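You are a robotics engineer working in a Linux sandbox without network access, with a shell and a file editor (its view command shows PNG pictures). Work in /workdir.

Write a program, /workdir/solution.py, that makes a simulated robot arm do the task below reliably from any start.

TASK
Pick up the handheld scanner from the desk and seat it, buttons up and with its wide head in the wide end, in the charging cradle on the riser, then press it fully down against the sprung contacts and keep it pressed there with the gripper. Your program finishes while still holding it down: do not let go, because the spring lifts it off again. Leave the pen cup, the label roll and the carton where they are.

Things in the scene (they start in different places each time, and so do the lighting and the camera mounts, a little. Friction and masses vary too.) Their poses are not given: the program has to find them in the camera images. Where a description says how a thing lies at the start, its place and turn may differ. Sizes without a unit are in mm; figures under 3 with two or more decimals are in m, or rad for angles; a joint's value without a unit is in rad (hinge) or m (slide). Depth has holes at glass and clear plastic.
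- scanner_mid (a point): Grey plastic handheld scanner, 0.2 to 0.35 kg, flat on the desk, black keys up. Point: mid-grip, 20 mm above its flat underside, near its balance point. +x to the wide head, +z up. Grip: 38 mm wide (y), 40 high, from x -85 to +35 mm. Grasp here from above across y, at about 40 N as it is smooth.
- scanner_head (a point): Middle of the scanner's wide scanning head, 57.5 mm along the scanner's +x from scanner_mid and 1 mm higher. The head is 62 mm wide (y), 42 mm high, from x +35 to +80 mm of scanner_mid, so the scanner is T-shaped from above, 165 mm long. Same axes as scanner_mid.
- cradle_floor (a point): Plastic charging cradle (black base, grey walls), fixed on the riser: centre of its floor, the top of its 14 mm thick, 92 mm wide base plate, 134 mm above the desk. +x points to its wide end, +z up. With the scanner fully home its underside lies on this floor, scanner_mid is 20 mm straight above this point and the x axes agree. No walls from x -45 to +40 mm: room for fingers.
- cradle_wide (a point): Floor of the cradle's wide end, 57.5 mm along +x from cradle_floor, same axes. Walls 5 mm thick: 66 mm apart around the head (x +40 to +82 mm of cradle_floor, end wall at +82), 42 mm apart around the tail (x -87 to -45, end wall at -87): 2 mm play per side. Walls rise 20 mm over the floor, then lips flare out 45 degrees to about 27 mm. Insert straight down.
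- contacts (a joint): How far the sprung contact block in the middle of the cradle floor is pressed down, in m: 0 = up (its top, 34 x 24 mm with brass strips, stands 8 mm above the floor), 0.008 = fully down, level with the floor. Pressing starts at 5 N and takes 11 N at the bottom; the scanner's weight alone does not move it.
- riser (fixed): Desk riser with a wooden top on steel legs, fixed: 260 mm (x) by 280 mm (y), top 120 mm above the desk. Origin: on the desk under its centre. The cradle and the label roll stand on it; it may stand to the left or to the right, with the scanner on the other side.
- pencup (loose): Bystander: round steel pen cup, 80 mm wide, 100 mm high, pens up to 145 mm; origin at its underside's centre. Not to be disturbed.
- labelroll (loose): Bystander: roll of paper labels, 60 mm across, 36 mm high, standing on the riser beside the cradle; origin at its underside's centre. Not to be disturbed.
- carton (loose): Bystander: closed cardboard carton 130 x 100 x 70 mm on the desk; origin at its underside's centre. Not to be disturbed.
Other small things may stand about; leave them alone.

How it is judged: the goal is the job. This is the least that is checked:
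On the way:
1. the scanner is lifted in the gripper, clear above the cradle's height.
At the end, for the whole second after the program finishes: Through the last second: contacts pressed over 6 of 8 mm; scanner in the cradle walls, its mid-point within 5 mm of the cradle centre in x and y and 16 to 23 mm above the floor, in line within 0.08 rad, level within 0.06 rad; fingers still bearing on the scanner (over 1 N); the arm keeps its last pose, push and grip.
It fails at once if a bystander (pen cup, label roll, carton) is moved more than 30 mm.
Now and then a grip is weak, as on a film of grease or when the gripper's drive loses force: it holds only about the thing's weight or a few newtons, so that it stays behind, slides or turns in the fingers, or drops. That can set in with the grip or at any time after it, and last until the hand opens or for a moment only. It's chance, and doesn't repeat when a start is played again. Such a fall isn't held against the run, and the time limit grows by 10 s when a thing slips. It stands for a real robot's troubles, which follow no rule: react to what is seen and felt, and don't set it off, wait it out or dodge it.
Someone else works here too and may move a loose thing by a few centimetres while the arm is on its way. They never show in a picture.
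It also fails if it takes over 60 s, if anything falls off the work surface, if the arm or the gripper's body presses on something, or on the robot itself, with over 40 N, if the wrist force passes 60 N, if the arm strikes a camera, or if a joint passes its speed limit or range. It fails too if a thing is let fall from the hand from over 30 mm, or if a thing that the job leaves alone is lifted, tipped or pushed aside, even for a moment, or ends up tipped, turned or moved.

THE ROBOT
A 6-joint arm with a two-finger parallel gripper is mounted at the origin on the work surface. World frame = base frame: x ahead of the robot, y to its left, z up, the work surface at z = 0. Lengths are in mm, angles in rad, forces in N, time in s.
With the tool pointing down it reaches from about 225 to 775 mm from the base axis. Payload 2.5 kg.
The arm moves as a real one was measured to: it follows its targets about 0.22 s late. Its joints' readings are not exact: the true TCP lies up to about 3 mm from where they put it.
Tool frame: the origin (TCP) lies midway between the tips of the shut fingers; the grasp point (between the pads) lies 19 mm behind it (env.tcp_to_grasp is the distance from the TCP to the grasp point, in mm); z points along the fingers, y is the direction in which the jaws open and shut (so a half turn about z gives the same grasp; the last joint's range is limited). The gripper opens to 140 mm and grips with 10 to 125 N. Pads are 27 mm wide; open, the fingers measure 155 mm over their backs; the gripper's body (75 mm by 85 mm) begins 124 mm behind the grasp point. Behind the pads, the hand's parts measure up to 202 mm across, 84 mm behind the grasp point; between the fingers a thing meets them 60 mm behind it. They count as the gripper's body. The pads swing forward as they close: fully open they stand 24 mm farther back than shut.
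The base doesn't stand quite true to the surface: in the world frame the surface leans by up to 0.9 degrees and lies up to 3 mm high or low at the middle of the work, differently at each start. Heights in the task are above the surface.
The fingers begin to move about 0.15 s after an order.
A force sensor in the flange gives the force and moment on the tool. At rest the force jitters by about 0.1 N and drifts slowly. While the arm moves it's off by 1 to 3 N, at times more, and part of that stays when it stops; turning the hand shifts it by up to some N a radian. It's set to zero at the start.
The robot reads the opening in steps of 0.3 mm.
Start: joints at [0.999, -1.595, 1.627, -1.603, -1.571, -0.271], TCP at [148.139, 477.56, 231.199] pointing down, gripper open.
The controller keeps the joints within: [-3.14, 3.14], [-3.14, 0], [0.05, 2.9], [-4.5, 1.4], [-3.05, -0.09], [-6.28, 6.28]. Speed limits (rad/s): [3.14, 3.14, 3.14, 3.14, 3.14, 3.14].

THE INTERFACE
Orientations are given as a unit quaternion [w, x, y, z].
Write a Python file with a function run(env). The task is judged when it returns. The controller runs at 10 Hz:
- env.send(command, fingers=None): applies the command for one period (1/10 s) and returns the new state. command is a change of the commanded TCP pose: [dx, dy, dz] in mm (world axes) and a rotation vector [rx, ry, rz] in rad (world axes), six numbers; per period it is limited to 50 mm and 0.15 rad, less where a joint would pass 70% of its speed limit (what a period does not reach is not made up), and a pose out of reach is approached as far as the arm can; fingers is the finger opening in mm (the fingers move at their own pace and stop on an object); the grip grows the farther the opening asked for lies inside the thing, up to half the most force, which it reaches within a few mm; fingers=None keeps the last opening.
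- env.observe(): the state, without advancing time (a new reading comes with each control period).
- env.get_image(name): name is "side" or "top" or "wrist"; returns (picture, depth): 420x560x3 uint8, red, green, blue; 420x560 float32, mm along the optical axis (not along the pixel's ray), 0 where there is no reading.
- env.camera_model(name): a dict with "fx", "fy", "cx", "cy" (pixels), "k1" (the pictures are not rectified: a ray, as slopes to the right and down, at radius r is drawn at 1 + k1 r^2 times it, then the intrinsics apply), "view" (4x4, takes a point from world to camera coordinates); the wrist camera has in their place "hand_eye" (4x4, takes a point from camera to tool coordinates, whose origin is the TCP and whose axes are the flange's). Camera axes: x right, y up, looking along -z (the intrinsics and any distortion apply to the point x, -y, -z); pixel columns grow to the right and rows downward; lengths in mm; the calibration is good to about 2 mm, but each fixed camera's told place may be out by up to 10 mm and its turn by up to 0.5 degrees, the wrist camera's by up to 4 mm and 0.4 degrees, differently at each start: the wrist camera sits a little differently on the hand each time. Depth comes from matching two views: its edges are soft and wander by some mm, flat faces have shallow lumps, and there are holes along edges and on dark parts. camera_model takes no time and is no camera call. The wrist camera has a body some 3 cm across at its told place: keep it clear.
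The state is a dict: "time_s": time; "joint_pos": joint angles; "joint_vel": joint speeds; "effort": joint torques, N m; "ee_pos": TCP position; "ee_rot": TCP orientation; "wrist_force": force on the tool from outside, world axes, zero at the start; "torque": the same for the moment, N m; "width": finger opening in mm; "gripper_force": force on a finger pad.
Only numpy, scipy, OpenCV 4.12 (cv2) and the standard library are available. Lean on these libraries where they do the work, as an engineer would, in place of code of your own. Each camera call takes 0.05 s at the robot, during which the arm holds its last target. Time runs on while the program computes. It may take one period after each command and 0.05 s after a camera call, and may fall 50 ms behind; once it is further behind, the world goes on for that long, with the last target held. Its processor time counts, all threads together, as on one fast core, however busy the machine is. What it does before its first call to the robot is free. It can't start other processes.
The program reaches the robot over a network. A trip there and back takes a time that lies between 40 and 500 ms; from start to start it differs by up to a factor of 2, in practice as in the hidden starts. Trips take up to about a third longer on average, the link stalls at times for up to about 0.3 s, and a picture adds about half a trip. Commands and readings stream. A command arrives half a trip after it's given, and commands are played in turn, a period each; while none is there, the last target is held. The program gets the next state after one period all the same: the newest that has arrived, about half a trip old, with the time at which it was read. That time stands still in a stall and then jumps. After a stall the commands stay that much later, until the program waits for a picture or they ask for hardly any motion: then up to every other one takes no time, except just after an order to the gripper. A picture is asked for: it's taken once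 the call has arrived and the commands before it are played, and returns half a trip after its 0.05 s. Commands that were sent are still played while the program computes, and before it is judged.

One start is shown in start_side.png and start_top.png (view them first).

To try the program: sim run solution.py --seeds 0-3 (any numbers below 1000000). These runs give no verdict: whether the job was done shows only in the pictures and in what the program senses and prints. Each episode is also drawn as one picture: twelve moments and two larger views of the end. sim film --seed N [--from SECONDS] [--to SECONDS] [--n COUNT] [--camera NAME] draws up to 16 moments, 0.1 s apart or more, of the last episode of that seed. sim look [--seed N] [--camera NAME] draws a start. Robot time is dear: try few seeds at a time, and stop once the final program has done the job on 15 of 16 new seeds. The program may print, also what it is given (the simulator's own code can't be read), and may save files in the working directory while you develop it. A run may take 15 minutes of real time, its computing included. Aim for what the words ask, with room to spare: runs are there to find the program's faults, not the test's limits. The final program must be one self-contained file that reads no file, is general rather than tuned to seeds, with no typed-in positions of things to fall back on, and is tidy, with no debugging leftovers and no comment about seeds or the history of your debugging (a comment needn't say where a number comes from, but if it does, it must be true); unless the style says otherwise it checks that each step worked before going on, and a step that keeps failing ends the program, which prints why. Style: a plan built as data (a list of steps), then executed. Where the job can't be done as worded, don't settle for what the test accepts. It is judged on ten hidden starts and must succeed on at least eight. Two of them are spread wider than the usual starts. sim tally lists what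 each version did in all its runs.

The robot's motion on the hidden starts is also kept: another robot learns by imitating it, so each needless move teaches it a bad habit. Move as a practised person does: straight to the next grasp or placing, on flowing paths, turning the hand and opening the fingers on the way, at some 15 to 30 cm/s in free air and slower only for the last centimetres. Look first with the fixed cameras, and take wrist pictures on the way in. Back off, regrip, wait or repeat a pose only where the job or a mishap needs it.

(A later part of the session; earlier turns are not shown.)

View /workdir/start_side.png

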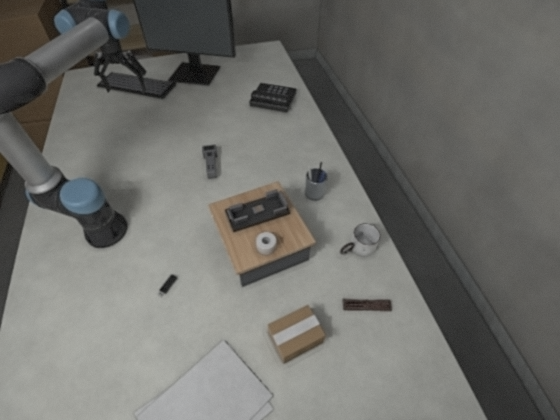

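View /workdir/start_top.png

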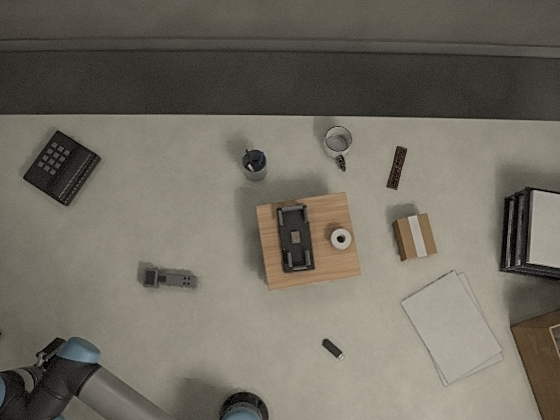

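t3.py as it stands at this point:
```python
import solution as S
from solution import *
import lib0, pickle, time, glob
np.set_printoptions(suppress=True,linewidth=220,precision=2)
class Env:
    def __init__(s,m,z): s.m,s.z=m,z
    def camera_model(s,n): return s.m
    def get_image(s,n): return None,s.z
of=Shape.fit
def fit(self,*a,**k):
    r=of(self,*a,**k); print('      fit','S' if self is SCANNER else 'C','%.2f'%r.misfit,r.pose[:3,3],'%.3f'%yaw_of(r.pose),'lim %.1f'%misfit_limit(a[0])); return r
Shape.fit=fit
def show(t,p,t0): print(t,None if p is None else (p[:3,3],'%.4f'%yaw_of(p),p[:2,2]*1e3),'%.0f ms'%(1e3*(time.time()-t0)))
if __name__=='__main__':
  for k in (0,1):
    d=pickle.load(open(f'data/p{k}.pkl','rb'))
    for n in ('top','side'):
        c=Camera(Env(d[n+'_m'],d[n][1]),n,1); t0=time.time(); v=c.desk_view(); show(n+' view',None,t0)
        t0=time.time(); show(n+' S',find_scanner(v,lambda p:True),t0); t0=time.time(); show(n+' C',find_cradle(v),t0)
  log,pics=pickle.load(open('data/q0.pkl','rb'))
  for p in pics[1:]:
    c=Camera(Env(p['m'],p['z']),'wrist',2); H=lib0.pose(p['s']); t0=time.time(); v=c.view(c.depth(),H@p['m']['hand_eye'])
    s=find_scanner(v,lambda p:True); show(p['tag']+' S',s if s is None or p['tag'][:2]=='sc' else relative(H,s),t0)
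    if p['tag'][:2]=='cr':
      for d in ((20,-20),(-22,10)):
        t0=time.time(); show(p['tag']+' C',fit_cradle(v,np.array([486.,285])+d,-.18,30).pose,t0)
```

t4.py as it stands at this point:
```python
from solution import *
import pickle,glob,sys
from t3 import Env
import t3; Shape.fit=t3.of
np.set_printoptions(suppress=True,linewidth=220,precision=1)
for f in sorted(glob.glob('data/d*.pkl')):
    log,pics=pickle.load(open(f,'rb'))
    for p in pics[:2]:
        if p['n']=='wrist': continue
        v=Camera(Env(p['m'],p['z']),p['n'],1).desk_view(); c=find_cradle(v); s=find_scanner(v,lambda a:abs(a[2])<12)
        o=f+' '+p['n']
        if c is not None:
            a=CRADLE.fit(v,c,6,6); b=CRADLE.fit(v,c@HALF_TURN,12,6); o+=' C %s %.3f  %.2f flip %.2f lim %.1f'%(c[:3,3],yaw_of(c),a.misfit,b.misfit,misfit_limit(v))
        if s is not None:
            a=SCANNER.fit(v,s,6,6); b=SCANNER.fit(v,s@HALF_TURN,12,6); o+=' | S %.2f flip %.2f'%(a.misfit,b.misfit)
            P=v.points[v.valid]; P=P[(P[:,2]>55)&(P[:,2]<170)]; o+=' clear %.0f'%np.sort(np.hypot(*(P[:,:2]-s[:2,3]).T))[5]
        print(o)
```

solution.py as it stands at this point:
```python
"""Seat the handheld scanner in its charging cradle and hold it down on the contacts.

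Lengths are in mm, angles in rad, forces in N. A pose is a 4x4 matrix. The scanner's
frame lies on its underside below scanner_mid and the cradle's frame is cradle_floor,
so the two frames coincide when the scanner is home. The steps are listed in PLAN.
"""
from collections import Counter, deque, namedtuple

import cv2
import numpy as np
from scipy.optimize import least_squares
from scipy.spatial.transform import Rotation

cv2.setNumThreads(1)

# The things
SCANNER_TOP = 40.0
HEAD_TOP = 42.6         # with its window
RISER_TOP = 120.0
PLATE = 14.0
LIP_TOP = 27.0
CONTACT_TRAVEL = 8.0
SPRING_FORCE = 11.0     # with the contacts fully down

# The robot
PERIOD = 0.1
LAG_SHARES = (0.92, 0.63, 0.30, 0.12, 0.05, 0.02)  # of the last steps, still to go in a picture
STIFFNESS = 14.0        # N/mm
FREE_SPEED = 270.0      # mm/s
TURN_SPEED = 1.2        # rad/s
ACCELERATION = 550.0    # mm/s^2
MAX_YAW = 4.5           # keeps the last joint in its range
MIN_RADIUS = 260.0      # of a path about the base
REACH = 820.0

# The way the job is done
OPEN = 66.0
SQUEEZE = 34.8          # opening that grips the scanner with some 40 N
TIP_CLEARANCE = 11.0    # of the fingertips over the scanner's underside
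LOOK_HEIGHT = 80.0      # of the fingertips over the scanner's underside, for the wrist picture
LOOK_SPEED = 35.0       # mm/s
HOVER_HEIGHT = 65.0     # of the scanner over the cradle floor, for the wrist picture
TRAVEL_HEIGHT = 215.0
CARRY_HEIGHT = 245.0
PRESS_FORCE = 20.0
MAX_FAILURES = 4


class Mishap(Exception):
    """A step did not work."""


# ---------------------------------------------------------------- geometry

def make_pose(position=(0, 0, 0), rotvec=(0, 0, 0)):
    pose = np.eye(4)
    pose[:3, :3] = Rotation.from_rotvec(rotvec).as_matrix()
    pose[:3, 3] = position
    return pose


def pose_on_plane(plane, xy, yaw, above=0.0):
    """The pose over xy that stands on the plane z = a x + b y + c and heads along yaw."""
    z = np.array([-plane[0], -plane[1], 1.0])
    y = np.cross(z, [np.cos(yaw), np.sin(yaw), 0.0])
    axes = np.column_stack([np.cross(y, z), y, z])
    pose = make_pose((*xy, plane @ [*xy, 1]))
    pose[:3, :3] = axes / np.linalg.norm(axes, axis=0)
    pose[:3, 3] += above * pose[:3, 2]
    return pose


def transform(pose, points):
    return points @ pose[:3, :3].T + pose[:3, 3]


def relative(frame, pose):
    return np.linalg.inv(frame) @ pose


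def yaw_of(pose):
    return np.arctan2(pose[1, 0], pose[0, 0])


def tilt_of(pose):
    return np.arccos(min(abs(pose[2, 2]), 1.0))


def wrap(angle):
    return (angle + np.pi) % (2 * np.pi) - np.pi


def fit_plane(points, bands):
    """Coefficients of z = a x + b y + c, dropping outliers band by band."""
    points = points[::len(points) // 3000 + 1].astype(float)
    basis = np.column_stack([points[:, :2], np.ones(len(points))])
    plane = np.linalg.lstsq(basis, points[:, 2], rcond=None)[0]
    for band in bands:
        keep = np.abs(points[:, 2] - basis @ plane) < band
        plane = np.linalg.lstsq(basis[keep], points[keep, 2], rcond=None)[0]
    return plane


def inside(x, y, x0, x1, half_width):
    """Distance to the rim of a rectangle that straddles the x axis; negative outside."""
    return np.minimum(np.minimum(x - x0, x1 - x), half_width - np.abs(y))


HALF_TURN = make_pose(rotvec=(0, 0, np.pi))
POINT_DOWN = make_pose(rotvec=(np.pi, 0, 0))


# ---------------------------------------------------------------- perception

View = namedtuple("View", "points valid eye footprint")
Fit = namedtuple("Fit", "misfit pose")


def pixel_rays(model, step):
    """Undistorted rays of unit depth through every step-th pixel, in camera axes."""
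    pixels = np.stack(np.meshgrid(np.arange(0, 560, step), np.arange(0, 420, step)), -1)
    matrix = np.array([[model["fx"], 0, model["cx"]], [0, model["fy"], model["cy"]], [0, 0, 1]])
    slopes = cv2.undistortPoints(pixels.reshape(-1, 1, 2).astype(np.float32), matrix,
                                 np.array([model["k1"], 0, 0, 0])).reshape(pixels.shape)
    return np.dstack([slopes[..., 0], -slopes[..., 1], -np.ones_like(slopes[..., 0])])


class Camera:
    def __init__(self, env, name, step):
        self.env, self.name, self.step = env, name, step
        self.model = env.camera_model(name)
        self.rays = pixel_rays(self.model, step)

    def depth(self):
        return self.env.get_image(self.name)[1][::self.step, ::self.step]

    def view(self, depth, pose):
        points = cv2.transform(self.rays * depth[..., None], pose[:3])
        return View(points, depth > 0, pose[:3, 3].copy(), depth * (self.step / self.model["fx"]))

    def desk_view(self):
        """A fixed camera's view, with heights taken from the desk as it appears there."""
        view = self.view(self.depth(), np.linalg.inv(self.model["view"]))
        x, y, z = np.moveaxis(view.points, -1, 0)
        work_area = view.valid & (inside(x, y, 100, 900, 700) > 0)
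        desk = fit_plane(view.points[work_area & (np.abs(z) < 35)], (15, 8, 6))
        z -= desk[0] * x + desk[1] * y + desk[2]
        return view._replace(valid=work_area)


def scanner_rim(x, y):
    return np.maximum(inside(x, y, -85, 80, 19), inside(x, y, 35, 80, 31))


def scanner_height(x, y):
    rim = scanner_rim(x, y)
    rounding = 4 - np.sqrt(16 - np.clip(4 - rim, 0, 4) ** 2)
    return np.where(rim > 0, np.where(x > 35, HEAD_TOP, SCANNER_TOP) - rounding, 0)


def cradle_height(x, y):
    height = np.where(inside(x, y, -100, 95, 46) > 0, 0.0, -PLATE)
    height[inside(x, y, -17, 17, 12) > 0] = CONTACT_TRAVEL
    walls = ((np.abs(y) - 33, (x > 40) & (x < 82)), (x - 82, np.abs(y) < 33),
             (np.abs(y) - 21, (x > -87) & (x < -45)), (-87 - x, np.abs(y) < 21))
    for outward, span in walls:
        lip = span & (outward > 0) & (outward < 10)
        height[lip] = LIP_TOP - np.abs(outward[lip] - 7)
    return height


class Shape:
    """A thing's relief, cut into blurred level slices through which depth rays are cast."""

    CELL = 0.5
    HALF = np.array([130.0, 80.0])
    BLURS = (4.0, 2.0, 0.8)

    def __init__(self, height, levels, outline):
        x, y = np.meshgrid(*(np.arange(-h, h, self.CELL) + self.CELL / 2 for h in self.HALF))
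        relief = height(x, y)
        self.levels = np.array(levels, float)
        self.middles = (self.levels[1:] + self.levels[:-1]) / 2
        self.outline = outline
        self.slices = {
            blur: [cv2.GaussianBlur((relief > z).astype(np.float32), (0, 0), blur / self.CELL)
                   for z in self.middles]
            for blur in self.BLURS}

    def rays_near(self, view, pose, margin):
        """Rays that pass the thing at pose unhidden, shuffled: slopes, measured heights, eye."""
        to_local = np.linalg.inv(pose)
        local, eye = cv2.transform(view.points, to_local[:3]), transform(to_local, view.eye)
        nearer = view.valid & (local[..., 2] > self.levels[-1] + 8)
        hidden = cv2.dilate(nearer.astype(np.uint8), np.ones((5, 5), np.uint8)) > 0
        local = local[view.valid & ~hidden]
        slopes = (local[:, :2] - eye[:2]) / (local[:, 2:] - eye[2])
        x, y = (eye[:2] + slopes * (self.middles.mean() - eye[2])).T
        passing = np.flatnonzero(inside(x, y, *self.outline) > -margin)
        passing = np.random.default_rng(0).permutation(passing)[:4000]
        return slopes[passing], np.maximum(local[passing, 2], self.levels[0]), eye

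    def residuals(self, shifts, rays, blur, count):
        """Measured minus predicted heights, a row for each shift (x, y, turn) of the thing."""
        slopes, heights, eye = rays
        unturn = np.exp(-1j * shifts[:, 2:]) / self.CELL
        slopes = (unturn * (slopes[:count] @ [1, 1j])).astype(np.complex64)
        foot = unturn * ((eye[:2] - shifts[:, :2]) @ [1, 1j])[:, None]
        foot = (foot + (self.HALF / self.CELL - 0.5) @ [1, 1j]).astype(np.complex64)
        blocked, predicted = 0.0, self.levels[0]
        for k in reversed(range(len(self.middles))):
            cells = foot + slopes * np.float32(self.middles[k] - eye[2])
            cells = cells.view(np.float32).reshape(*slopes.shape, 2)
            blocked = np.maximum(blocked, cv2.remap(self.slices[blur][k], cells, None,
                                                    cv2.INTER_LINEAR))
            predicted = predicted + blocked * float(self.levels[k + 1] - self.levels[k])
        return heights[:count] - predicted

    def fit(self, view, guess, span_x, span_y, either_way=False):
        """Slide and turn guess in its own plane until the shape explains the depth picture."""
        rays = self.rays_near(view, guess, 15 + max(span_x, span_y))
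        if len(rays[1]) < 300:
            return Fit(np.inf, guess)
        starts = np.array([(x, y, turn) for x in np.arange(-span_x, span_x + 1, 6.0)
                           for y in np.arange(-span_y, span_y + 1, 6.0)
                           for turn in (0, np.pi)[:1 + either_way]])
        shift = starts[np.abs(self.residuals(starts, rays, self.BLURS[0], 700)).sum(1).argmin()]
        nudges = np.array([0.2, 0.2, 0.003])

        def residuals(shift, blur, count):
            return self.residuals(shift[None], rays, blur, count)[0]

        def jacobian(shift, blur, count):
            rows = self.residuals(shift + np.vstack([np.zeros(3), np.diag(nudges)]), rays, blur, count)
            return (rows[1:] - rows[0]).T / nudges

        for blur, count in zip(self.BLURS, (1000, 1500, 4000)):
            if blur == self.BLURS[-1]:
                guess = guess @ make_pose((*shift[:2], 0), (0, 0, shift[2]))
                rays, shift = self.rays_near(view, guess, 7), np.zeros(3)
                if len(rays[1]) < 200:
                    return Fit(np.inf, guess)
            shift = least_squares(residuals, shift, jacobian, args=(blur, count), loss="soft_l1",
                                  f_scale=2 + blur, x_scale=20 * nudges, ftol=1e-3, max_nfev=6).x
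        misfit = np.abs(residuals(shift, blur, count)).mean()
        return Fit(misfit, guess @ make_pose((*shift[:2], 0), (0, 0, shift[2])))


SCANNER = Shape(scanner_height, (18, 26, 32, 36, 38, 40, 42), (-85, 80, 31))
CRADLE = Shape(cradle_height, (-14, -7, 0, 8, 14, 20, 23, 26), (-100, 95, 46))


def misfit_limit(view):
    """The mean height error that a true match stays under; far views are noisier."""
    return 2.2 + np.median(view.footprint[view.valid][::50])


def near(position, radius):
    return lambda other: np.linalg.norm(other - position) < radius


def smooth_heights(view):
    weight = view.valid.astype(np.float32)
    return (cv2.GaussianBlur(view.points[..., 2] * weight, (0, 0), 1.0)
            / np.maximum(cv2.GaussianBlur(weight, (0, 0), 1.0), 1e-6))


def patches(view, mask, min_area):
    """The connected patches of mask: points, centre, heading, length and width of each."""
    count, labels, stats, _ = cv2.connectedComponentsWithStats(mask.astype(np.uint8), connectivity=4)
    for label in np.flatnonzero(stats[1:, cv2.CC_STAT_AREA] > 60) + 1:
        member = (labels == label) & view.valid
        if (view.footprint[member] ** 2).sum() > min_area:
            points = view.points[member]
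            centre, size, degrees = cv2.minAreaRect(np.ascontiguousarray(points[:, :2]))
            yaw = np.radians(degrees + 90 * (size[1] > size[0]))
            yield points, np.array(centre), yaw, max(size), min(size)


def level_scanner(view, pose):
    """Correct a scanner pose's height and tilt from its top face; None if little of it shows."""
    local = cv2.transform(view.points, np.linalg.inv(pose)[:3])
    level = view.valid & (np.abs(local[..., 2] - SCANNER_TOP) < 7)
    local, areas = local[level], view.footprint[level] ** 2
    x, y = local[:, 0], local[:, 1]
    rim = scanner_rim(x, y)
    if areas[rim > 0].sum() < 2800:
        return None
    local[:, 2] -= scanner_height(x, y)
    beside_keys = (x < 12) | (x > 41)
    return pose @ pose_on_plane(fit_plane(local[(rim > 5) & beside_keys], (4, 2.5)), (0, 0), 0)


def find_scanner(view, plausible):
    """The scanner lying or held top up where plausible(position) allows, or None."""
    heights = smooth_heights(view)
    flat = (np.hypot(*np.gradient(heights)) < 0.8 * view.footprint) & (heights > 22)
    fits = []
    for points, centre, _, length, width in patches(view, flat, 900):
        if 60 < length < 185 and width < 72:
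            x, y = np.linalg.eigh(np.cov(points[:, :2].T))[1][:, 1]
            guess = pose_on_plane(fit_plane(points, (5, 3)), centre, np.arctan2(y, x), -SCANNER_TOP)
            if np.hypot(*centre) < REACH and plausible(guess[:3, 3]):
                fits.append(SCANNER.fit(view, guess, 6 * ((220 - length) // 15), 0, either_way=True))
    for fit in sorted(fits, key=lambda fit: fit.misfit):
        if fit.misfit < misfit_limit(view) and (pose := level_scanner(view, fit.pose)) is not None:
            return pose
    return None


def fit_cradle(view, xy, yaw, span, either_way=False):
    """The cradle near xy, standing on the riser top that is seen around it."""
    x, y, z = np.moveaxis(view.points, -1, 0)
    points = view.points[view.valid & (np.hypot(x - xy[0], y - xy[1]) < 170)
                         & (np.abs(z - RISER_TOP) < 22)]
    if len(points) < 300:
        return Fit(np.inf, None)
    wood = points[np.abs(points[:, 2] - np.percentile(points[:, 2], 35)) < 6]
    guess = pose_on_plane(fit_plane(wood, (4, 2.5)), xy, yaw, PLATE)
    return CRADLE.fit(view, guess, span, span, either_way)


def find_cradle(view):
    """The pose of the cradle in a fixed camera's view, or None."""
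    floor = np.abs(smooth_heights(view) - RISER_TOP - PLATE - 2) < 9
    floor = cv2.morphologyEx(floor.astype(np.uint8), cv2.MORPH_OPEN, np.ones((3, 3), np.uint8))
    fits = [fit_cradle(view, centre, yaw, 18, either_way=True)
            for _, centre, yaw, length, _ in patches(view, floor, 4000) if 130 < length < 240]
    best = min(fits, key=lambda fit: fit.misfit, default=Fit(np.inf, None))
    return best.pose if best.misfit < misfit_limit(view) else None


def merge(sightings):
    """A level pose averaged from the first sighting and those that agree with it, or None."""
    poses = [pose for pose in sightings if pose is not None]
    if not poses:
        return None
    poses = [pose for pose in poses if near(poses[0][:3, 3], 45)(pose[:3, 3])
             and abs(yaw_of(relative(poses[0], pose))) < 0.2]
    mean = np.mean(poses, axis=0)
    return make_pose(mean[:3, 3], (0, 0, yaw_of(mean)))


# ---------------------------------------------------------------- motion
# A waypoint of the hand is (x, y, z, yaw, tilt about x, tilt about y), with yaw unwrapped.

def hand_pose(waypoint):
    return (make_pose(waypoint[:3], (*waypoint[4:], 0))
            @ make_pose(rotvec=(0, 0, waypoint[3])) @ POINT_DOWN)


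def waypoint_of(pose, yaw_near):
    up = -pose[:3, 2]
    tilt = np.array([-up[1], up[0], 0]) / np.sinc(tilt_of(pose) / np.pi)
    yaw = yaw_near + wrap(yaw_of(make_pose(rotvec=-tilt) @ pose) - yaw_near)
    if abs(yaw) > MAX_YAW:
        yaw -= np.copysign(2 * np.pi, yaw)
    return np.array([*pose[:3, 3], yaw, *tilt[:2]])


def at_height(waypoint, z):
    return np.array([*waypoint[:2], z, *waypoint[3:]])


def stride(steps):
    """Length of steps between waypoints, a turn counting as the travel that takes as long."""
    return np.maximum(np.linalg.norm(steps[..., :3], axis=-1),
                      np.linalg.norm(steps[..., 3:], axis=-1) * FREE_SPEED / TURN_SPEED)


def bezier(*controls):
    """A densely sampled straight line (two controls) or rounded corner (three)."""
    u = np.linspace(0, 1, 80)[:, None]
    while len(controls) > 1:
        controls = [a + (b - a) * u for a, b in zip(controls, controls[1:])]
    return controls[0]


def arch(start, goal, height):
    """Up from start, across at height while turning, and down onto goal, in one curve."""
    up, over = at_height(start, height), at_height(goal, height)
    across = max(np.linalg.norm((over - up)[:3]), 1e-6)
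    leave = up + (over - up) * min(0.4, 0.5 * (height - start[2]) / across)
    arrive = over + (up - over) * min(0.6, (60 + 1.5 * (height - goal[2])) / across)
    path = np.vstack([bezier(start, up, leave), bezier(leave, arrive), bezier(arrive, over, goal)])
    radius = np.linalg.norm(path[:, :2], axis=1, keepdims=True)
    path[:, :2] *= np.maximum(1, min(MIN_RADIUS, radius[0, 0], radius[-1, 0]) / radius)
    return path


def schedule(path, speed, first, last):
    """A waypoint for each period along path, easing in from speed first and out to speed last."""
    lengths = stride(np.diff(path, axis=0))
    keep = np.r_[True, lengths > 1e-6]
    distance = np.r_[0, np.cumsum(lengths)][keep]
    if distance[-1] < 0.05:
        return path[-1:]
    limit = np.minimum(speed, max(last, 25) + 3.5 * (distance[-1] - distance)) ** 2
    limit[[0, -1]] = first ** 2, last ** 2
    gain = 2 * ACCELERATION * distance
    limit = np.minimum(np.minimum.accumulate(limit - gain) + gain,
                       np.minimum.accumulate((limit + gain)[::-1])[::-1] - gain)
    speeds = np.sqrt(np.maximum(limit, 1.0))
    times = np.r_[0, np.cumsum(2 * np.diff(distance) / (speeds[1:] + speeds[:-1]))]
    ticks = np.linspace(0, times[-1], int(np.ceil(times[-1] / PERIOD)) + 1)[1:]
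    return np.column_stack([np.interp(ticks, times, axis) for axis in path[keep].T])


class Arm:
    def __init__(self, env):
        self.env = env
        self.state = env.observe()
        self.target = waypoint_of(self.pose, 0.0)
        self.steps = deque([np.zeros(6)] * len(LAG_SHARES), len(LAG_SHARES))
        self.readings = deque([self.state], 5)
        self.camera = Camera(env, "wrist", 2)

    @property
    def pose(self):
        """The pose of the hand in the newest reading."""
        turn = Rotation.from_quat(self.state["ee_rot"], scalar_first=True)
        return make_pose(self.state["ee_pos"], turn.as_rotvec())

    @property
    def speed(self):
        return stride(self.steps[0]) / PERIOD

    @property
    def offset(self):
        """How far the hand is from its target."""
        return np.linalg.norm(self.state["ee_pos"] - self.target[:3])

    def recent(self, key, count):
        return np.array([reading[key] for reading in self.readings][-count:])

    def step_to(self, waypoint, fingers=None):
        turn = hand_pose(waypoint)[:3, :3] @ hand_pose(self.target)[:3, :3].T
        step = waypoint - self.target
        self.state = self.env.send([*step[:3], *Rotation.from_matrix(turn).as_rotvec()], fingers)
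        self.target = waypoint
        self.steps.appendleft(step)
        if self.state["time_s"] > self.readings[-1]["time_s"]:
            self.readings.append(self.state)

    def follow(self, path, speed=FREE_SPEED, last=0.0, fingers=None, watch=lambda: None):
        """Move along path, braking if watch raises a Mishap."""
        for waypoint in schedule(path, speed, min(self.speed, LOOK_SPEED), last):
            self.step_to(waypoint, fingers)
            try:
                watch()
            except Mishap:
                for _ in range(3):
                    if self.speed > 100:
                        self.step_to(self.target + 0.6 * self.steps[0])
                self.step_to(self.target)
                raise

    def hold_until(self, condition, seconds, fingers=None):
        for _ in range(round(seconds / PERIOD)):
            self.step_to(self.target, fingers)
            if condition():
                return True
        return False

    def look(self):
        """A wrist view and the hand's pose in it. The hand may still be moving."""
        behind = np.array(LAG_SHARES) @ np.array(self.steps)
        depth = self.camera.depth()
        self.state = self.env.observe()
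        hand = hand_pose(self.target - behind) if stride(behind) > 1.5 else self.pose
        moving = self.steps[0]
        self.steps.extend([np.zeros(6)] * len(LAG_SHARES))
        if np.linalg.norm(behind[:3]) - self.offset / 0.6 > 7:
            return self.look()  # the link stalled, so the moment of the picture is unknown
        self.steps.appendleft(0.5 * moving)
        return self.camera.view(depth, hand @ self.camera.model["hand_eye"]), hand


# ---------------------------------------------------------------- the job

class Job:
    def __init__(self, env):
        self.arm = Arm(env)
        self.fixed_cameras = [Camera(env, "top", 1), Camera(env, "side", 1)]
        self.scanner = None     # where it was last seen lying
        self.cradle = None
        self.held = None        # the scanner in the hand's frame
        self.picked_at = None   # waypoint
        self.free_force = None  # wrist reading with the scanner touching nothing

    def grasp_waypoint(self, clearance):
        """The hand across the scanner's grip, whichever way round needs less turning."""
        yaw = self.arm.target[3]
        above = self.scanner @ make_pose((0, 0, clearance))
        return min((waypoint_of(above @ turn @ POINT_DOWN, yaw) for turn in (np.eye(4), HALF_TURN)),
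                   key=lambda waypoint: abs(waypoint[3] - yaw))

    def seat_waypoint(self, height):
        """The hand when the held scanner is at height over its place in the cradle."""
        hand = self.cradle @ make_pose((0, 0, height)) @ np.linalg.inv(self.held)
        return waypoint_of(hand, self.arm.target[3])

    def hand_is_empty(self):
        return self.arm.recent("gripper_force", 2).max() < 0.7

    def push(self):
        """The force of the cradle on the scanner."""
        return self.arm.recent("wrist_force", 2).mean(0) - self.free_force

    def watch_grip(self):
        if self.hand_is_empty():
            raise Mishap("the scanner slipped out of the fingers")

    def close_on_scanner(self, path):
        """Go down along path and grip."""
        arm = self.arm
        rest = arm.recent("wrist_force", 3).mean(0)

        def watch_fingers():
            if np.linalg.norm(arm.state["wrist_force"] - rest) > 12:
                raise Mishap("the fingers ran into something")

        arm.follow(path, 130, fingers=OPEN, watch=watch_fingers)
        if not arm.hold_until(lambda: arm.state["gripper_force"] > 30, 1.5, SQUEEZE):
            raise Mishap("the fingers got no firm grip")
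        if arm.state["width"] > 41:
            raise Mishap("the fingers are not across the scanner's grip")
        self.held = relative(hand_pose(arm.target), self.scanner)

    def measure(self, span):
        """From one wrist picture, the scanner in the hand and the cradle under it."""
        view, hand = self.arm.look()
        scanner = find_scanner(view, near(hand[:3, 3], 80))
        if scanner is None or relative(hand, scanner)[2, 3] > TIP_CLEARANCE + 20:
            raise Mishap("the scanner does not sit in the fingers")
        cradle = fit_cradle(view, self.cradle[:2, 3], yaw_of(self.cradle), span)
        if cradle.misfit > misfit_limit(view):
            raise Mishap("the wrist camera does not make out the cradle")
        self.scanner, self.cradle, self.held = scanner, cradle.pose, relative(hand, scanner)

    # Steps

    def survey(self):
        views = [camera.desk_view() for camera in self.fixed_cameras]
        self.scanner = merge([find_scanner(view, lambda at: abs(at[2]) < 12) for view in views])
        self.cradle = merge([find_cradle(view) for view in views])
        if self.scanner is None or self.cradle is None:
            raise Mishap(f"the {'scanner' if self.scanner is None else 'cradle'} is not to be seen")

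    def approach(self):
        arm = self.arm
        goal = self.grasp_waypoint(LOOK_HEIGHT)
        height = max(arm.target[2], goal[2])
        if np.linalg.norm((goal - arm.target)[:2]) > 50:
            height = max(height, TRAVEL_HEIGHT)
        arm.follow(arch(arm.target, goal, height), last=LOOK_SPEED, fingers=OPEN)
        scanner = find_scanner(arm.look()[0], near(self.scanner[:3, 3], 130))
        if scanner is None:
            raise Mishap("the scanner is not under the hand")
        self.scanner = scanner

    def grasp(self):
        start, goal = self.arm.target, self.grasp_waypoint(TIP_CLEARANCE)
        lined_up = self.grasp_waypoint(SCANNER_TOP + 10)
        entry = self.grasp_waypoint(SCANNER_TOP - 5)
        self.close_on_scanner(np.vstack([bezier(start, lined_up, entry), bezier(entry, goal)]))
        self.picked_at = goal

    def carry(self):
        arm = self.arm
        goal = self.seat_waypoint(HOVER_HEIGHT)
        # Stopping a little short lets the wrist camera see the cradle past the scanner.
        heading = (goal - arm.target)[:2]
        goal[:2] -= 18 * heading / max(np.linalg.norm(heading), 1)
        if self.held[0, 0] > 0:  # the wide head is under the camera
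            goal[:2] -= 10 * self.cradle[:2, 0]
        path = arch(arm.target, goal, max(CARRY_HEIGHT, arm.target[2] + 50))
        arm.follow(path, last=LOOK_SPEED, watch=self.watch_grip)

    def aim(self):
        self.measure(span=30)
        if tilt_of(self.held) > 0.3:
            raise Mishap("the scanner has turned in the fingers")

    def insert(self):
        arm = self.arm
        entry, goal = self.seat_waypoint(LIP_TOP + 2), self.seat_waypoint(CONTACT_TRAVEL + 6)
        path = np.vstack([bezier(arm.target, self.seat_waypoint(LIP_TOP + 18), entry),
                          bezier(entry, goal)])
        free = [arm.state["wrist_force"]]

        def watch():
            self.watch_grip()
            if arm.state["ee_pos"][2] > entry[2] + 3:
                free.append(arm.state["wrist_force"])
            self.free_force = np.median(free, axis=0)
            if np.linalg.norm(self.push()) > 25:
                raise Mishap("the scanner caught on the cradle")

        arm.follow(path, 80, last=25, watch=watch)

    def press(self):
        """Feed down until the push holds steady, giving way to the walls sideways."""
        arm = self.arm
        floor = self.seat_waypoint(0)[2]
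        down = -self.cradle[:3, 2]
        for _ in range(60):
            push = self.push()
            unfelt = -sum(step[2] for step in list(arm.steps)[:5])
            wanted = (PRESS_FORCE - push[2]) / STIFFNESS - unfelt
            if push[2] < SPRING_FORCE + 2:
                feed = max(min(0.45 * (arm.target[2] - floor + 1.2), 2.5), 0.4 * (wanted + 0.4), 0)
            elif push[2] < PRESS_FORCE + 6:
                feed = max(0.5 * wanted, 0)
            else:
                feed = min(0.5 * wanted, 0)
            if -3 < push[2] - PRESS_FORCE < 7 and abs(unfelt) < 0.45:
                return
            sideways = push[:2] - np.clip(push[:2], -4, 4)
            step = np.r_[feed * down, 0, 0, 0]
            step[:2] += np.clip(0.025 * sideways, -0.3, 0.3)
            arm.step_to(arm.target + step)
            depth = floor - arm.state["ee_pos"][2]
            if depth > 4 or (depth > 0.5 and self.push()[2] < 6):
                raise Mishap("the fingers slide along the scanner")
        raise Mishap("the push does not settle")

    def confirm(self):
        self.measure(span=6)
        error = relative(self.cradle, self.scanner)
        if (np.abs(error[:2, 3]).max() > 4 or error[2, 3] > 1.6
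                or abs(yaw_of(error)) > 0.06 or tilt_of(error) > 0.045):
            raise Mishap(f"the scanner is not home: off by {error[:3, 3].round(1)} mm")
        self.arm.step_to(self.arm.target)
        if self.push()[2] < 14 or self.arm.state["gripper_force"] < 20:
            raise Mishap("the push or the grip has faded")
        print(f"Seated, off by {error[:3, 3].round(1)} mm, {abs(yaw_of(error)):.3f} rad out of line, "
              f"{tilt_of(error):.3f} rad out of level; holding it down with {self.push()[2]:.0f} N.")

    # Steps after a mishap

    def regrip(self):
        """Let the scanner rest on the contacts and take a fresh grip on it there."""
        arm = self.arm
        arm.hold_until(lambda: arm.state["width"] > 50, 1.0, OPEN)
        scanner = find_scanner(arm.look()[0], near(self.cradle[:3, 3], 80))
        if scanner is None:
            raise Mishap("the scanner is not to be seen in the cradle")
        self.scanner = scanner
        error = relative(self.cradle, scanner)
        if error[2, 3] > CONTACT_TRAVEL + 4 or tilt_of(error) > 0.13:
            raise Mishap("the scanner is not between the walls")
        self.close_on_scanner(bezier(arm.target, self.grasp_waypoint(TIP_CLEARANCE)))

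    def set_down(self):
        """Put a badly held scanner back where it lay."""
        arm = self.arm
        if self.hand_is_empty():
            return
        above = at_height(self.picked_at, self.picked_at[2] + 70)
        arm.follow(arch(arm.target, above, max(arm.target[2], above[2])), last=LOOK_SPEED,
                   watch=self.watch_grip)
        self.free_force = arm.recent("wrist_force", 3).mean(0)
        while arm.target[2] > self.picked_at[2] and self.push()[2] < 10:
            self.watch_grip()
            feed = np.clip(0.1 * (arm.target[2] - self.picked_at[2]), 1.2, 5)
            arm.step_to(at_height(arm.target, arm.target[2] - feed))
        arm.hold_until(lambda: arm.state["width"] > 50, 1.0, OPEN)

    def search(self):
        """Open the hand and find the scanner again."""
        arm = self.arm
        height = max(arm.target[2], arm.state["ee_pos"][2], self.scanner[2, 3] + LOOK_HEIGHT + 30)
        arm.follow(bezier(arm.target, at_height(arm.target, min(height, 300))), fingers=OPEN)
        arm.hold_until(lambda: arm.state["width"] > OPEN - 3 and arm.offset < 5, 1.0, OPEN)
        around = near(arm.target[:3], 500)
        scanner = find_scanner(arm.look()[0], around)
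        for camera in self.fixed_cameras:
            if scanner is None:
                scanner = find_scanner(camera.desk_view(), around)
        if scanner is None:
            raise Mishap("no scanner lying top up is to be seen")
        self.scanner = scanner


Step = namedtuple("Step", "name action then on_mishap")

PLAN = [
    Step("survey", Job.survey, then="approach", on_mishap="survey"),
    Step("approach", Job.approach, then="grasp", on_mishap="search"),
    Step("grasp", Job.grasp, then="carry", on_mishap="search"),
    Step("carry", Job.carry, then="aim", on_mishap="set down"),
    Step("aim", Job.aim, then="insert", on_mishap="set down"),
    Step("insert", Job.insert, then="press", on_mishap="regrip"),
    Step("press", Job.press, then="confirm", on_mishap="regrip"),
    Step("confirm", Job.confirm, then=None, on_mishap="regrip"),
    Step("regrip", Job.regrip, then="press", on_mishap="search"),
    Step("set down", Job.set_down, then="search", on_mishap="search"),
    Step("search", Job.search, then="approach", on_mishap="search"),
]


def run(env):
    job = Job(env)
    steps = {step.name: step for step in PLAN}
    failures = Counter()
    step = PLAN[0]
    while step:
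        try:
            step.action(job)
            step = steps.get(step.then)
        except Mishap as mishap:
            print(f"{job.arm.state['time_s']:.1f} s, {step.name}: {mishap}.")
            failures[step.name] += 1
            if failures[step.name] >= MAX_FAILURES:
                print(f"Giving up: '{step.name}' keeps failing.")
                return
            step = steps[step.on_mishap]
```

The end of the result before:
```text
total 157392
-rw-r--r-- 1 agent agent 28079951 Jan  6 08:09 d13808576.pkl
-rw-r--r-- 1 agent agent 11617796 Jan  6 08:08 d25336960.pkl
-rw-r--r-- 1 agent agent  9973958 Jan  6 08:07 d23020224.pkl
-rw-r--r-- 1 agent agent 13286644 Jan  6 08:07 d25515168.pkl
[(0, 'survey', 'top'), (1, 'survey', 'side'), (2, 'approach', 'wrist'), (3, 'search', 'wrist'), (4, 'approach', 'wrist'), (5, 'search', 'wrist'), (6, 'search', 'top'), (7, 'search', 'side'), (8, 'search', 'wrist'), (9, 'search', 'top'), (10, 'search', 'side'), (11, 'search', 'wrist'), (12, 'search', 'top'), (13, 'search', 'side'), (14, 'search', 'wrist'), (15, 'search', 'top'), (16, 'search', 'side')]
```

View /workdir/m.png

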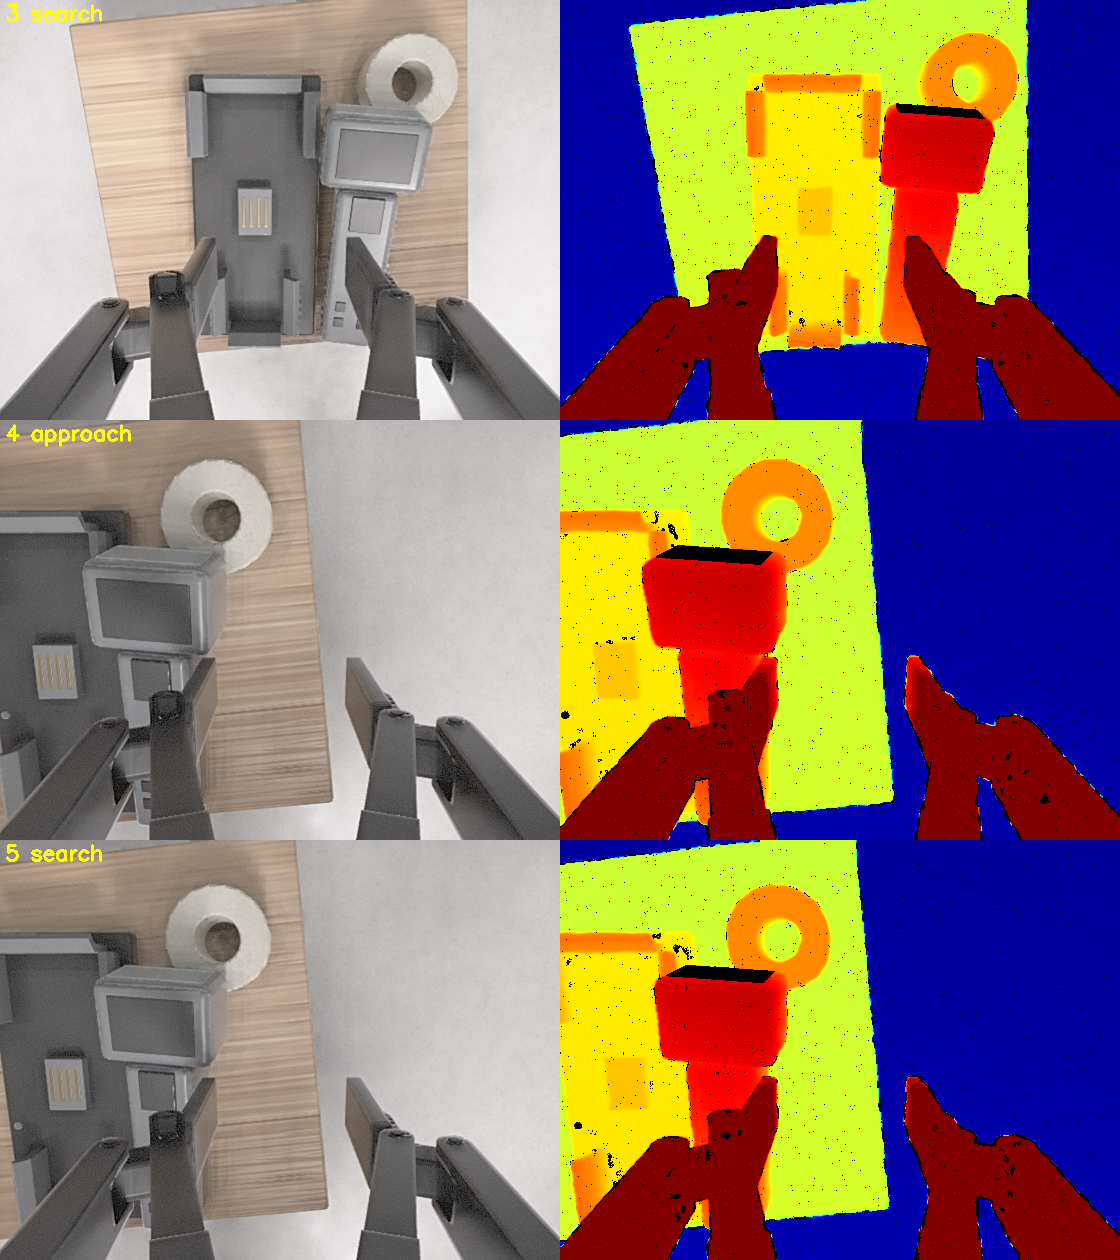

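```bash
cd /workdir; python3 - <<'E'
s=open('solution.py').read()
def rep(a,b):
    global s
    assert s.count(a)==1,a
    s=s.replace(a,b)
a=s.index('def level_scanner'); b=s.index('def fit_cradle')
s=s[:a]+'''def level_scanner(view, pose):
    """Correct a scanner pose's height and tilt from the points on its top face."""
    local = cv2.transform(view.points, np.linalg.inv(pose)[:3])
    local = local[view.valid & (np.abs(local[..., 2] - SCANNER_TOP) < 7)]
    x, y = local[:, 0], local[:, 1]
    local[:, 2] -= scanner_height(x, y)
    smooth = (scanner_rim(x, y) > 5) & ((x < 12) | (x > 41))  # not the raised key at the neck
    return pose @ pose_on_plane(fit_plane(local[smooth], (4, 2.5)), (0, 0), 0)


def shows_scanner(view, pose, whole):
    """Whether the picture bears out the flat T of a scanner at pose; whole: none of it guessed."""
    to_local = np.linalg.inv(pose)
    local, eye = cv2.transform(view.points, to_local[:3]), transform(to_local, view.eye)
    unhidden = view.valid & (local[..., 2] < SCANNER_TOP + 20)
    local, area = local[unhidden], view.footprint[unhidden] ** 2
    x, y = (eye[:2] + (local[:, :2] - eye[:2]) * (SCANNER_TOP - 3 - eye[2]) / (local[:, 2:] - eye[2])).T
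    on_top = np.abs(local[:, 2] - SCANNER_TOP - 1) < 8
    lower = local[:, 2] < SCANNER_TOP - 6
    checks = [(scanner_rim(x, y) > 3, on_top, 0.85, 2200)]  # zone, test, share, least area seen
    for side in (1, -1):
        checks += [(inside(x, y - 24.5 * side, 40, 75, 2.5) > 0, on_top, 0.65, 50 * whole),
                   (inside(x, y - 29 * side, -80, 28, 4) > 0, lower, 0.65, 50 * whole)]
    return all(area[zone].sum() >= least and area[zone & test].sum() + 15 >= share * area[zone].sum()
               for zone, test, share, least in checks)


def find_scanner(view, expected=None):
    """The pose of the scanner, top up: about as expected, or else anywhere. None if not seen."""
    heights = smooth_heights(view)
    flat = (np.hypot(*np.gradient(heights)) < 0.8 * view.footprint) & (heights > 22)
    fits = []
    for points, centre, _, length, width in patches(view, flat, 900):
        if not (50 < length < 185 and width < 80 and np.hypot(*centre) < REACH):
            continue
        x, y = np.linalg.eigh(np.cov(points[:, :2].T))[1][:, 1]
        guess = pose_on_plane(fit_plane(points, (5, 3)), centre, np.arctan2(y, x), -SCANNER_TOP)
        turns = np.linspace(0, 2 * np.pi, 2 if length > 1.8 * width else 24, endpoint=False)
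        if expected is not None:
            offset = guess[:3, 3] - expected[:3, 3]
            if np.hypot(*offset[:2]) > 120 or abs(offset[2]) > 35:
                continue
            turns = turns[np.cos(turns + yaw_of(guess) - yaw_of(expected)) > 0]
        fits.append(SCANNER.fit(view, guess, 6 * ((220 - length) // 15), 0, turns))
    for fit in sorted(fits, key=lambda fit: fit.misfit):
        if fit.misfit < misfit_limit(view) and shows_scanner(view, fit.pose, expected is None):
            return level_scanner(view, fit.pose)
    return None


'''+s[b:]
rep("def fit(self, view, guess, span_x, span_y, either_way=False):","def fit(self, view, guess, span_x, span_y, turns):")
rep('''        rays = self.rays_near(view, guess, 15 + max(span_x, span_y))''','''        rays = self.rays_near(view, guess, 15 + max(span_x, span_y))''')
rep('''        starts = np.array([(x, y, turn) for x in np.arange(-span_x, span_x + 1, 6.0)
                           for y in np.arange(-span_y, span_y + 1, 6.0)
                           for turn in (0, np.pi)[:1 + either_way]])
''','''        starts = np.array([(x * np.cos(turn) - y * np.sin(turn), x * np.sin(turn) + y * np.cos(turn), turn)
                           for x in np.arange(-span_x, span_x + 1, 6.0)
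                           for y in np.arange(-span_y, span_y + 1, 6.0) for turn in turns])
''')
rep("def fit_cradle(view, xy, yaw, span, either_way=False):","def fit_cradle(view, xy, yaw, span, turns=(0,)):")
rep("CRADLE.fit(view, guess, span, span, either_way)","CRADLE.fit(view, guess, span, span, turns)")
rep("fit_cradle(view, centre, yaw, 18, either_way=True)","fit_cradle(view, centre, yaw, 18, (0, np.pi))")
rep('''

def near(position, radius):
    return lambda other: np.linalg.norm(other - position) < radius
''','')
rep("if near(poses[0][:3, 3], 45)(pose[:3, 3])","if np.linalg.norm((pose - poses[0])[:3, 3]) < 45")
rep('''        scanner = find_scanner(view, near(hand[:3, 3], 80))
        if scanner is None or relative(hand, scanner)[2, 3] > TIP_CLEARANCE + 20:
''','''        scanner = find_scanner(view, hand @ self.held)
        if scanner is None or np.linalg.norm(relative(hand, scanner)[:3, 3]) > 32:
''')
rep("find_scanner(view, lambda at: abs(at[2]) < 12)","find_scanner(view)")
rep("find_scanner(arm.look()[0], near(self.scanner[:3, 3], 130))","find_scanner(arm.look()[0], self.scanner)")
a=s.index('    def regrip(self)'); b=s.index('    def set_down')
s=s[:a]+'''    def regrip(self):
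        """Open the hand on the resting scanner and take a fresh grip."""
        self.release()
        view, hand = self.arm.look()
        scanner = find_scanner(view, self.scanner)
        if scanner is None:
            raise Mishap("the scanner is not where it was")
        self.scanner = scanner
        if abs(relative(scanner, hand)[1, 3]) > 10 or abs(np.sin(yaw_of(relative(hand, scanner)))) > 0.2:
            raise Mishap("the scanner is not between the fingers")
        self.close_on_scanner(bezier(self.arm.target, self.grasp_waypoint(TIP_CLEARANCE)))

    def regrip_in_cradle(self):
        self.scanner = self.cradle @ make_pose((0, 0, CONTACT_TRAVEL))
        self.regrip()
        error = relative(self.cradle, self.scanner)
        if error[2, 3] > CONTACT_TRAVEL + 4 or tilt_of(error) > 0.13:
            raise Mishap("the scanner is not between the walls")

'''+s[b:]
rep('''            arm.step_to(at_height(arm.target, arm.target[2] - feed))
        arm.hold_until(lambda: arm.state["width"] > 50, 1.0, OPEN)
''','''            arm.step_to(at_height(arm.target, arm.target[2] - feed))
        self.release()
''')
rep('''    def measure(self, span):''','''    def release(self):
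        self.arm.hold_until(lambda: self.arm.state["width"] > 50, 1.0, OPEN)

    def measure(self, span):''')
a=s.index('    def search(self)'); b=s.index('Step = namedtuple')
s=s[:a]+'''    def search(self):
        """Find the scanner again, from higher up and with the fingers wide if need be."""
        arm = self.arm
        if not self.hand_is_empty():
            self.release()
        lowest = max(arm.target[2], self.scanner[2, 3] + LOOK_HEIGHT)
        for height, opening in ((lowest, OPEN), (max(lowest, SEARCH_HEIGHT), 140)):
            arm.follow(bezier(arm.target, at_height(arm.target, height)), fingers=opening)
            arm.hold_until(lambda: abs(arm.state["width"] - opening) < 5, 1.0, opening)
            scanner = find_scanner(arm.look()[0])
            for camera in self.fixed_cameras:
                if scanner is None:
                    scanner = find_scanner(camera.desk_view())
            if scanner is not None:
                self.scanner = scanner
                return
        raise Mishap("no scanner lying top up is to be seen")


'''+s[b:]
rep("CARRY_HEIGHT = 245.0\n","CARRY_HEIGHT = 245.0\nSEARCH_HEIGHT = 340.0\n")
a=s.index('PLAN = ['); b=s.index('def run(env)')
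s=s[:a]+'''PLAN = [
    Step("survey", Job.survey, then="approach", on_mishap="survey"),
    Step("approach", Job.approach, then="grasp", on_mishap="search"),
    Step("grasp", Job.grasp, then="carry", on_mishap="regrip"),
    Step("carry", Job.carry, then="aim", on_mishap="set down"),
    Step("aim", Job.aim, then="insert", on_mishap="set down"),
    Step("insert", Job.insert, then="press", on_mishap="regrip in cradle"),
    Step("press", Job.press, then="confirm", on_mishap="regrip in cradle"),
    Step("confirm", Job.confirm, then=DONE, on_mishap="regrip in cradle"),
    # Only after a mishap:
    Step("regrip", Job.regrip, then="carry", on_mishap="search"),
    Step("regrip in cradle", Job.regrip_in_cradle, then="press", on_mishap="search"),
    Step("set down", Job.set_down, then="search", on_mishap="search"),
    Step("search", Job.search, then="approach", on_mishap=GIVE_UP),
]


def run(env):
    job = Job(env)
    steps = {step.name: step for step in PLAN}
    failures = Counter()
    name = PLAN[0].name
    while name != DONE:
        step = steps[name]
        try:
            step.action(job)
            name = step.then
        except Mishap as mishap:
            print(f"{job.arm.state['time_s']:.1f} s, {step.name}: {mishap}.")
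            failures[step.name] += 1
            name = step.on_mishap
            if name == GIVE_UP or failures[step.name] >= MAX_FAILURES:
                print(f"Giving up at step '{step.name}': {mishap}.")
                return
'''
rep('Step = namedtuple("Step", "name action then on_mishap")\n','Step = namedtuple("Step", "name action then on_mishap")\nDONE, GIVE_UP = "done", "give up"\n')
rep('''        self.close_on_scanner(np.vstack([bezier(start, lined_up, entry), bezier(entry, goal)]))
        self.picked_at = goal
''','''        self.close_on_scanner(np.vstack([bezier(start, lined_up, entry), bezier(entry, goal)]))
''')
rep('''        arm = self.arm
        goal = self.seat_waypoint(HOVER_HEIGHT)
''','''        arm = self.arm
        self.picked_at = arm.target
        goal = self.seat_waypoint(HOVER_HEIGHT)
''')
rep("floor + 1.2), 2.5)","floor + 1.2), 2.0)"); rep("last=25, watch=watch","last=20, watch=watch")
open('solution.py','w').write(s)
E
cat > t5.py <<'E'
import solution
from solution import *
import pickle,glob,sys,time
from t3 import Env
import t3; Shape.fit=t3.of
np.set_printoptions(suppress=True,linewidth=220,precision=0)
os_=solution.shows_scanner; rej=[]
def ss(v,p,w):
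    r=os_(v,p,w)
    if not r: rej.append(p[:3,3])
    return r
solution.shows_scanner=ss
for f in (sys.argv[1:] or sorted(glob.glob('data/d*.pkl'))):
    log,pics=pickle.load(open(f,'rb')); print(f); last=None
    for i,p in enumerate(pics):
        cam=Camera(Env(p['m'],p['z']),p['n'],2 if p['n']=='wrist' else 1)
        if 'T' not in p: continue
        v=cam.view(cam.depth(),p['T']) if p['n']=='wrist' else cam.desk_view(); rej.clear(); t=time.time()
        s=find_scanner(v); t=time.time()-t; fm=lambda s:None if s is None else '%s y%.2f t%.2f'%(s[:3,3],yaw_of(s),tilt_of(s))
        o='   %d %s %s free: %s %.0fms rej %s'%(i,p['tag'],p['n'],fm(s),t*1e3,rej)
        if p['tag'] in('approach','aim','confirm','regrip'):
            H=p['T']@np.linalg.inv(p['m']['hand_eye'])
            if p['tag']=='approach': e=last; held=None
            else: e=H@make_pose((0,0,11))@POINT_DOWN@(np.eye(4) if fwd else HALF_TURN)
            rej.clear(); s=find_scanner(v,e); o+=' | exp: %s %s'%(fm(s),rej)
            if p['tag']=='approach' and s is not None: fwd=relative(H,s)[0,0]>0
        if s is not None: last=s
        print(o)
E
OMP_NUM_THREADS=1 python3 t5.py
```

```text
data/d13808576.pkl
   0 survey top free: [ 487. -217.   -2.] y0.20 t0.04 103ms rej []
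   1 survey side free: [ 498. -205.   -0.] y0.17 t0.01 115ms rej []
   2 approach wrist free: [ 494. -212.    6.] y0.21 t0.01 59ms rej [] | exp: [ 494. -212.    6.] y0.21 t0.01 []
   3 search wrist free: [475. 125. 148.] y-0.20 t0.22 273ms rej []
   4 approach wrist free: [470. 122. 148.] y-0.19 t0.21 274ms rej [] | exp: [470. 122. 148.] y-0.19 t0.21 []
   5 search wrist free: [471. 122. 149.] y-0.20 t0.21 249ms rej []
   6 search top free: None 175ms rej []
   7 search side free: None 117ms rej [array([484., 113., 555.])]
   8 search wrist free: [470. 122. 148.] y-0.20 t0.21 252ms rej []
   9 search top free: None 241ms rej []
   10 search side free: None 118ms rej [array([502., 101., 555.])]
   11 search wrist free: [472. 121. 149.] y-0.21 t0.20 277ms rej []
   12 search top free: None 167ms rej []
   13 search side free: None 120ms rej [array([486., 114., 556.])]
   14 search wrist free: [470. 122. 148.] y-0.21 t0.21 243ms rej []
   15 search top free: None 176ms rej []
   16 search side free: None 115ms rej [array([485., 114., 556.])]
data/d14346944.pkl
   0 survey top free: None 71ms rej [array([ 592., -236.,    2.])]
   1 survey side free: [ 592. -246.   -0.] y0.46 t0.01 104ms rej []
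   2 approach wrist free: [ 604. -219.    0.] y0.47 t0.01 177ms rej [] | exp: [ 604. -219.    0.] y0.47 t0.01 []
   3 aim wrist free: [450. 153. 209.] y0.12 t0.00 333ms rej [] | exp: [450. 153. 209.] y0.12 t0.00 []
   4 confirm wrist free: [450. 182. 135.] y0.12 t0.01 254ms rej [] | exp: [450. 182. 135.] y0.12 t0.01 []
data/d14376960.pkl
   0 survey top free: [547. 142.   0.] y3.10 t0.05 70ms rej []
   1 survey side free: [556. 149.  -0.] y3.11 t0.04 125ms rej [array([496.,   1.,  80.])]
   2 approach wrist free: [541. 173.   0.] y3.08 t0.02 98ms rej [] | exp: [541. 173.   0.] y3.08 t0.02 []
   3 aim wrist free: [528. -62. 207.] y0.09 t0.00 210ms rej [] | exp: [528. -62. 207.] y0.09 t0.00 []
   4 confirm wrist free: [523. -80. 133.] y0.05 t0.02 204ms rej [] | exp: [523. -80. 133.] y0.05 t0.02 []
data/d20299680.pkl
   0 survey top free: [446. 364.  -0.] y0.20 t0.04 80ms rej []
   1 approach wrist free: [452. 354.   4.] y0.21 t0.01 186ms rej [] | exp: [452. 354.   4.] y0.21 t0.01 []
   2 aim wrist free: [ 384. -102.  209.] y0.22 t0.00 226ms rej [] | exp: [ 384. -102.  209.] y0.22 t0.00 []
   3 confirm wrist free: [ 403. -145.  137.] y0.24 t0.01 156ms rej [] | exp: [ 403. -145.  137.] y0.24 t0.01 []
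data/d23020224.pkl
   0 survey top free: [ 580. -255.   -1.] y-0.87 t0.04 94ms rej []
   1 survey side free: [ 598. -261.   -0.] y-0.90 t0.01 122ms rej []
   2 approach wrist free: [ 598. -255.   -3.] y-0.88 t0.01 69ms rej [] | exp: [ 598. -255.   -3.] y-0.88 t0.01 []
   3 aim wrist free: [465. 115. 208.] y-0.24 t0.00 249ms rej [] | exp: [465. 115. 208.] y-0.24 t0.00 []
   4 regrip wrist free: [465. 140. 136.] y-0.25 t0.01 277ms rej [] | exp: [465. 140. 136.] y-0.25 t0.01 []
   5 confirm wrist free: [465. 141. 128.] y-0.24 t0.01 272ms rej [] | exp: [465. 141. 128.] y-0.24 t0.01 []
data/d23944768.pkl
   0 survey top free: None 77ms rej [array([578., 231.,  -0.])]
   1 survey side free: [571. 242.  -1.] y0.49 t0.09 59ms rej []
   2 approach wrist free: [579. 239.   6.] y0.49 t0.01 158ms rej [] | exp: [579. 239.   6.] y0.49 t0.01 []
   3 aim wrist free: [ 454. -234.  208.] y-0.21 t0.00 344ms rej [] | exp: [ 454. -234.  208.] y-0.21 t0.00 []
   4 confirm wrist free: [ 463. -262.  134.] y-0.21 t0.01 285ms rej [] | exp: [ 463. -262.  134.] y-0.21 t0.01 []
data/d24422304.pkl
   0 survey top free: [649. 108.  -1.] y0.34 t0.02 72ms rej []
   1 survey side free: [648. 105.  -1.] y0.33 t0.05 142ms rej []
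   2 approach wrist free: [657. 110.   1.] y0.36 t0.01 154ms rej [] | exp: [657. 110.   1.] y0.36 t0.01 []
   3 aim wrist free: [ 398. -164.  208.] y-0.13 t0.00 282ms rej [] | exp: [ 398. -164.  208.] y-0.13 t0.00 []
   4 confirm wrist free: [ 404. -184.  131.] y-0.15 t0.01 278ms rej [] | exp: [ 404. -184.  131.] y-0.15 t0.01 []
data/d25336960.pkl
   0 survey top free: [490. 167.   1.] y1.13 t0.05 76ms rej []
   1 survey side free: [478. 163.  -1.] y1.14 t0.01 138ms rej []
   2 approach wrist free: [491. 167.   1.] y1.13 t0.01 158ms rej [] | exp: [491. 167.   1.] y1.13 t0.01 []
   3 search wrist free: [491. 168.   1.] y1.13 t0.01 51ms rej []
   4 approach wrist free: [491. 168.   1.] y1.13 t0.01 150ms rej [] | exp: [491. 168.   1.] y1.13 t0.01 []
   5 aim wrist free: [ 554. -120.  207.] y-0.24 t0.00 286ms rej [] | exp: [ 554. -120.  207.] y-0.24 t0.00 []
   6 confirm wrist free: [ 579. -152.  138.] y-0.27 t0.01 340ms rej [] | exp: [ 579. -152.  138.] y-0.27 t0.01 []
data/d25515168.pkl
   0 survey top free: None 77ms rej [array([ 492., -194.,   -1.])]
   1 survey side free: [ 492. -188.   -0.] y-1.58 t0.02 193ms rej []
   2 approach wrist free: [ 494. -198.    0.] y-1.57 t0.01 60ms rej [] | exp: [ 494. -198.    0.] y-1.57 t0.01 []
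   3 search wrist free: None 245ms rej [array([451., -70.,   2.])]
   5 approach wrist free: [448. -70.   2.] y-1.07 t0.01 58ms rej [] | exp: None []
   6 aim wrist free: None 218ms rej [array([535., 299., 209.])] | exp: [535. 299. 209.] y-0.18 t0.00 []
   7 confirm wrist free: None 281ms rej [array([542., 318., 137.])] | exp: [542. 318. 137.] y-0.19 t0.01 []
data/d30008512.pkl
   0 survey top free: [ 463. -282.   -1.] y-2.83 t0.04 80ms rej []
   1 approach wrist free: [ 474. -296.   -3.] y-2.80 t0.01 58ms rej [] | exp: [ 474. -296.   -3.] y-2.80 t0.01 []
   2 aim wrist free: None 248ms rej [array([583., 174., 214.])] | exp: [583. 174. 213.] y-0.34 t0.00 []
   3 confirm wrist free: [565. 208. 136.] y-0.25 t0.02 221ms rej [] | exp: [565. 208. 136.] y-0.25 t0.02 []
data/d33548960.pkl
   0 survey top free: [609. 189.  -0.] y2.48 t0.03 72ms rej []
   1 survey side free: [590. 191.   1.] y2.51 t0.01 72ms rej []
   2 approach wrist free: [581. 181.  -1.] y2.50 t0.01 193ms rej [] | exp: [581. 181.  -1.] y2.50 t0.01 []
   3 search wrist free: [582. 184.  -0.] y2.50 t0.01 87ms rej []
   4 approach wrist free: [582. 184.  -1.] y2.50 t0.01 61ms rej [] | exp: [582. 184.  -1.] y2.50 t0.01 []
   5 aim wrist free: [ 472. -213.  207.] y0.10 t0.00 340ms rej [] | exp: [ 472. -213.  207.] y0.10 t0.00 []
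   6 confirm wrist free: [ 481. -238.  136.] y0.07 t0.01 291ms rej [] | exp: [ 481. -238.  136.] y0.07 t0.01 []
data/d33900512.pkl
   0 survey top free: [ 502. -288.   -0.] y-0.52 t0.09 85ms rej []
   1 survey side free: [ 507. -291.   -1.] y-0.50 t0.03 77ms rej []
   2 approach wrist free: [ 510. -287.    2.] y-0.50 t0.01 54ms rej [] | exp: [ 510. -287.    2.] y-0.50 t0.01 []
   3 aim wrist free: None 111ms rej [array([530., 335., 209.])] | exp: [530. 335. 209.] y-0.27 t0.00 []
   4 confirm wrist free: None 258ms rej [array([534., 363., 134.])] | exp: [534. 363. 133.] y-0.26 t0.00 []
```

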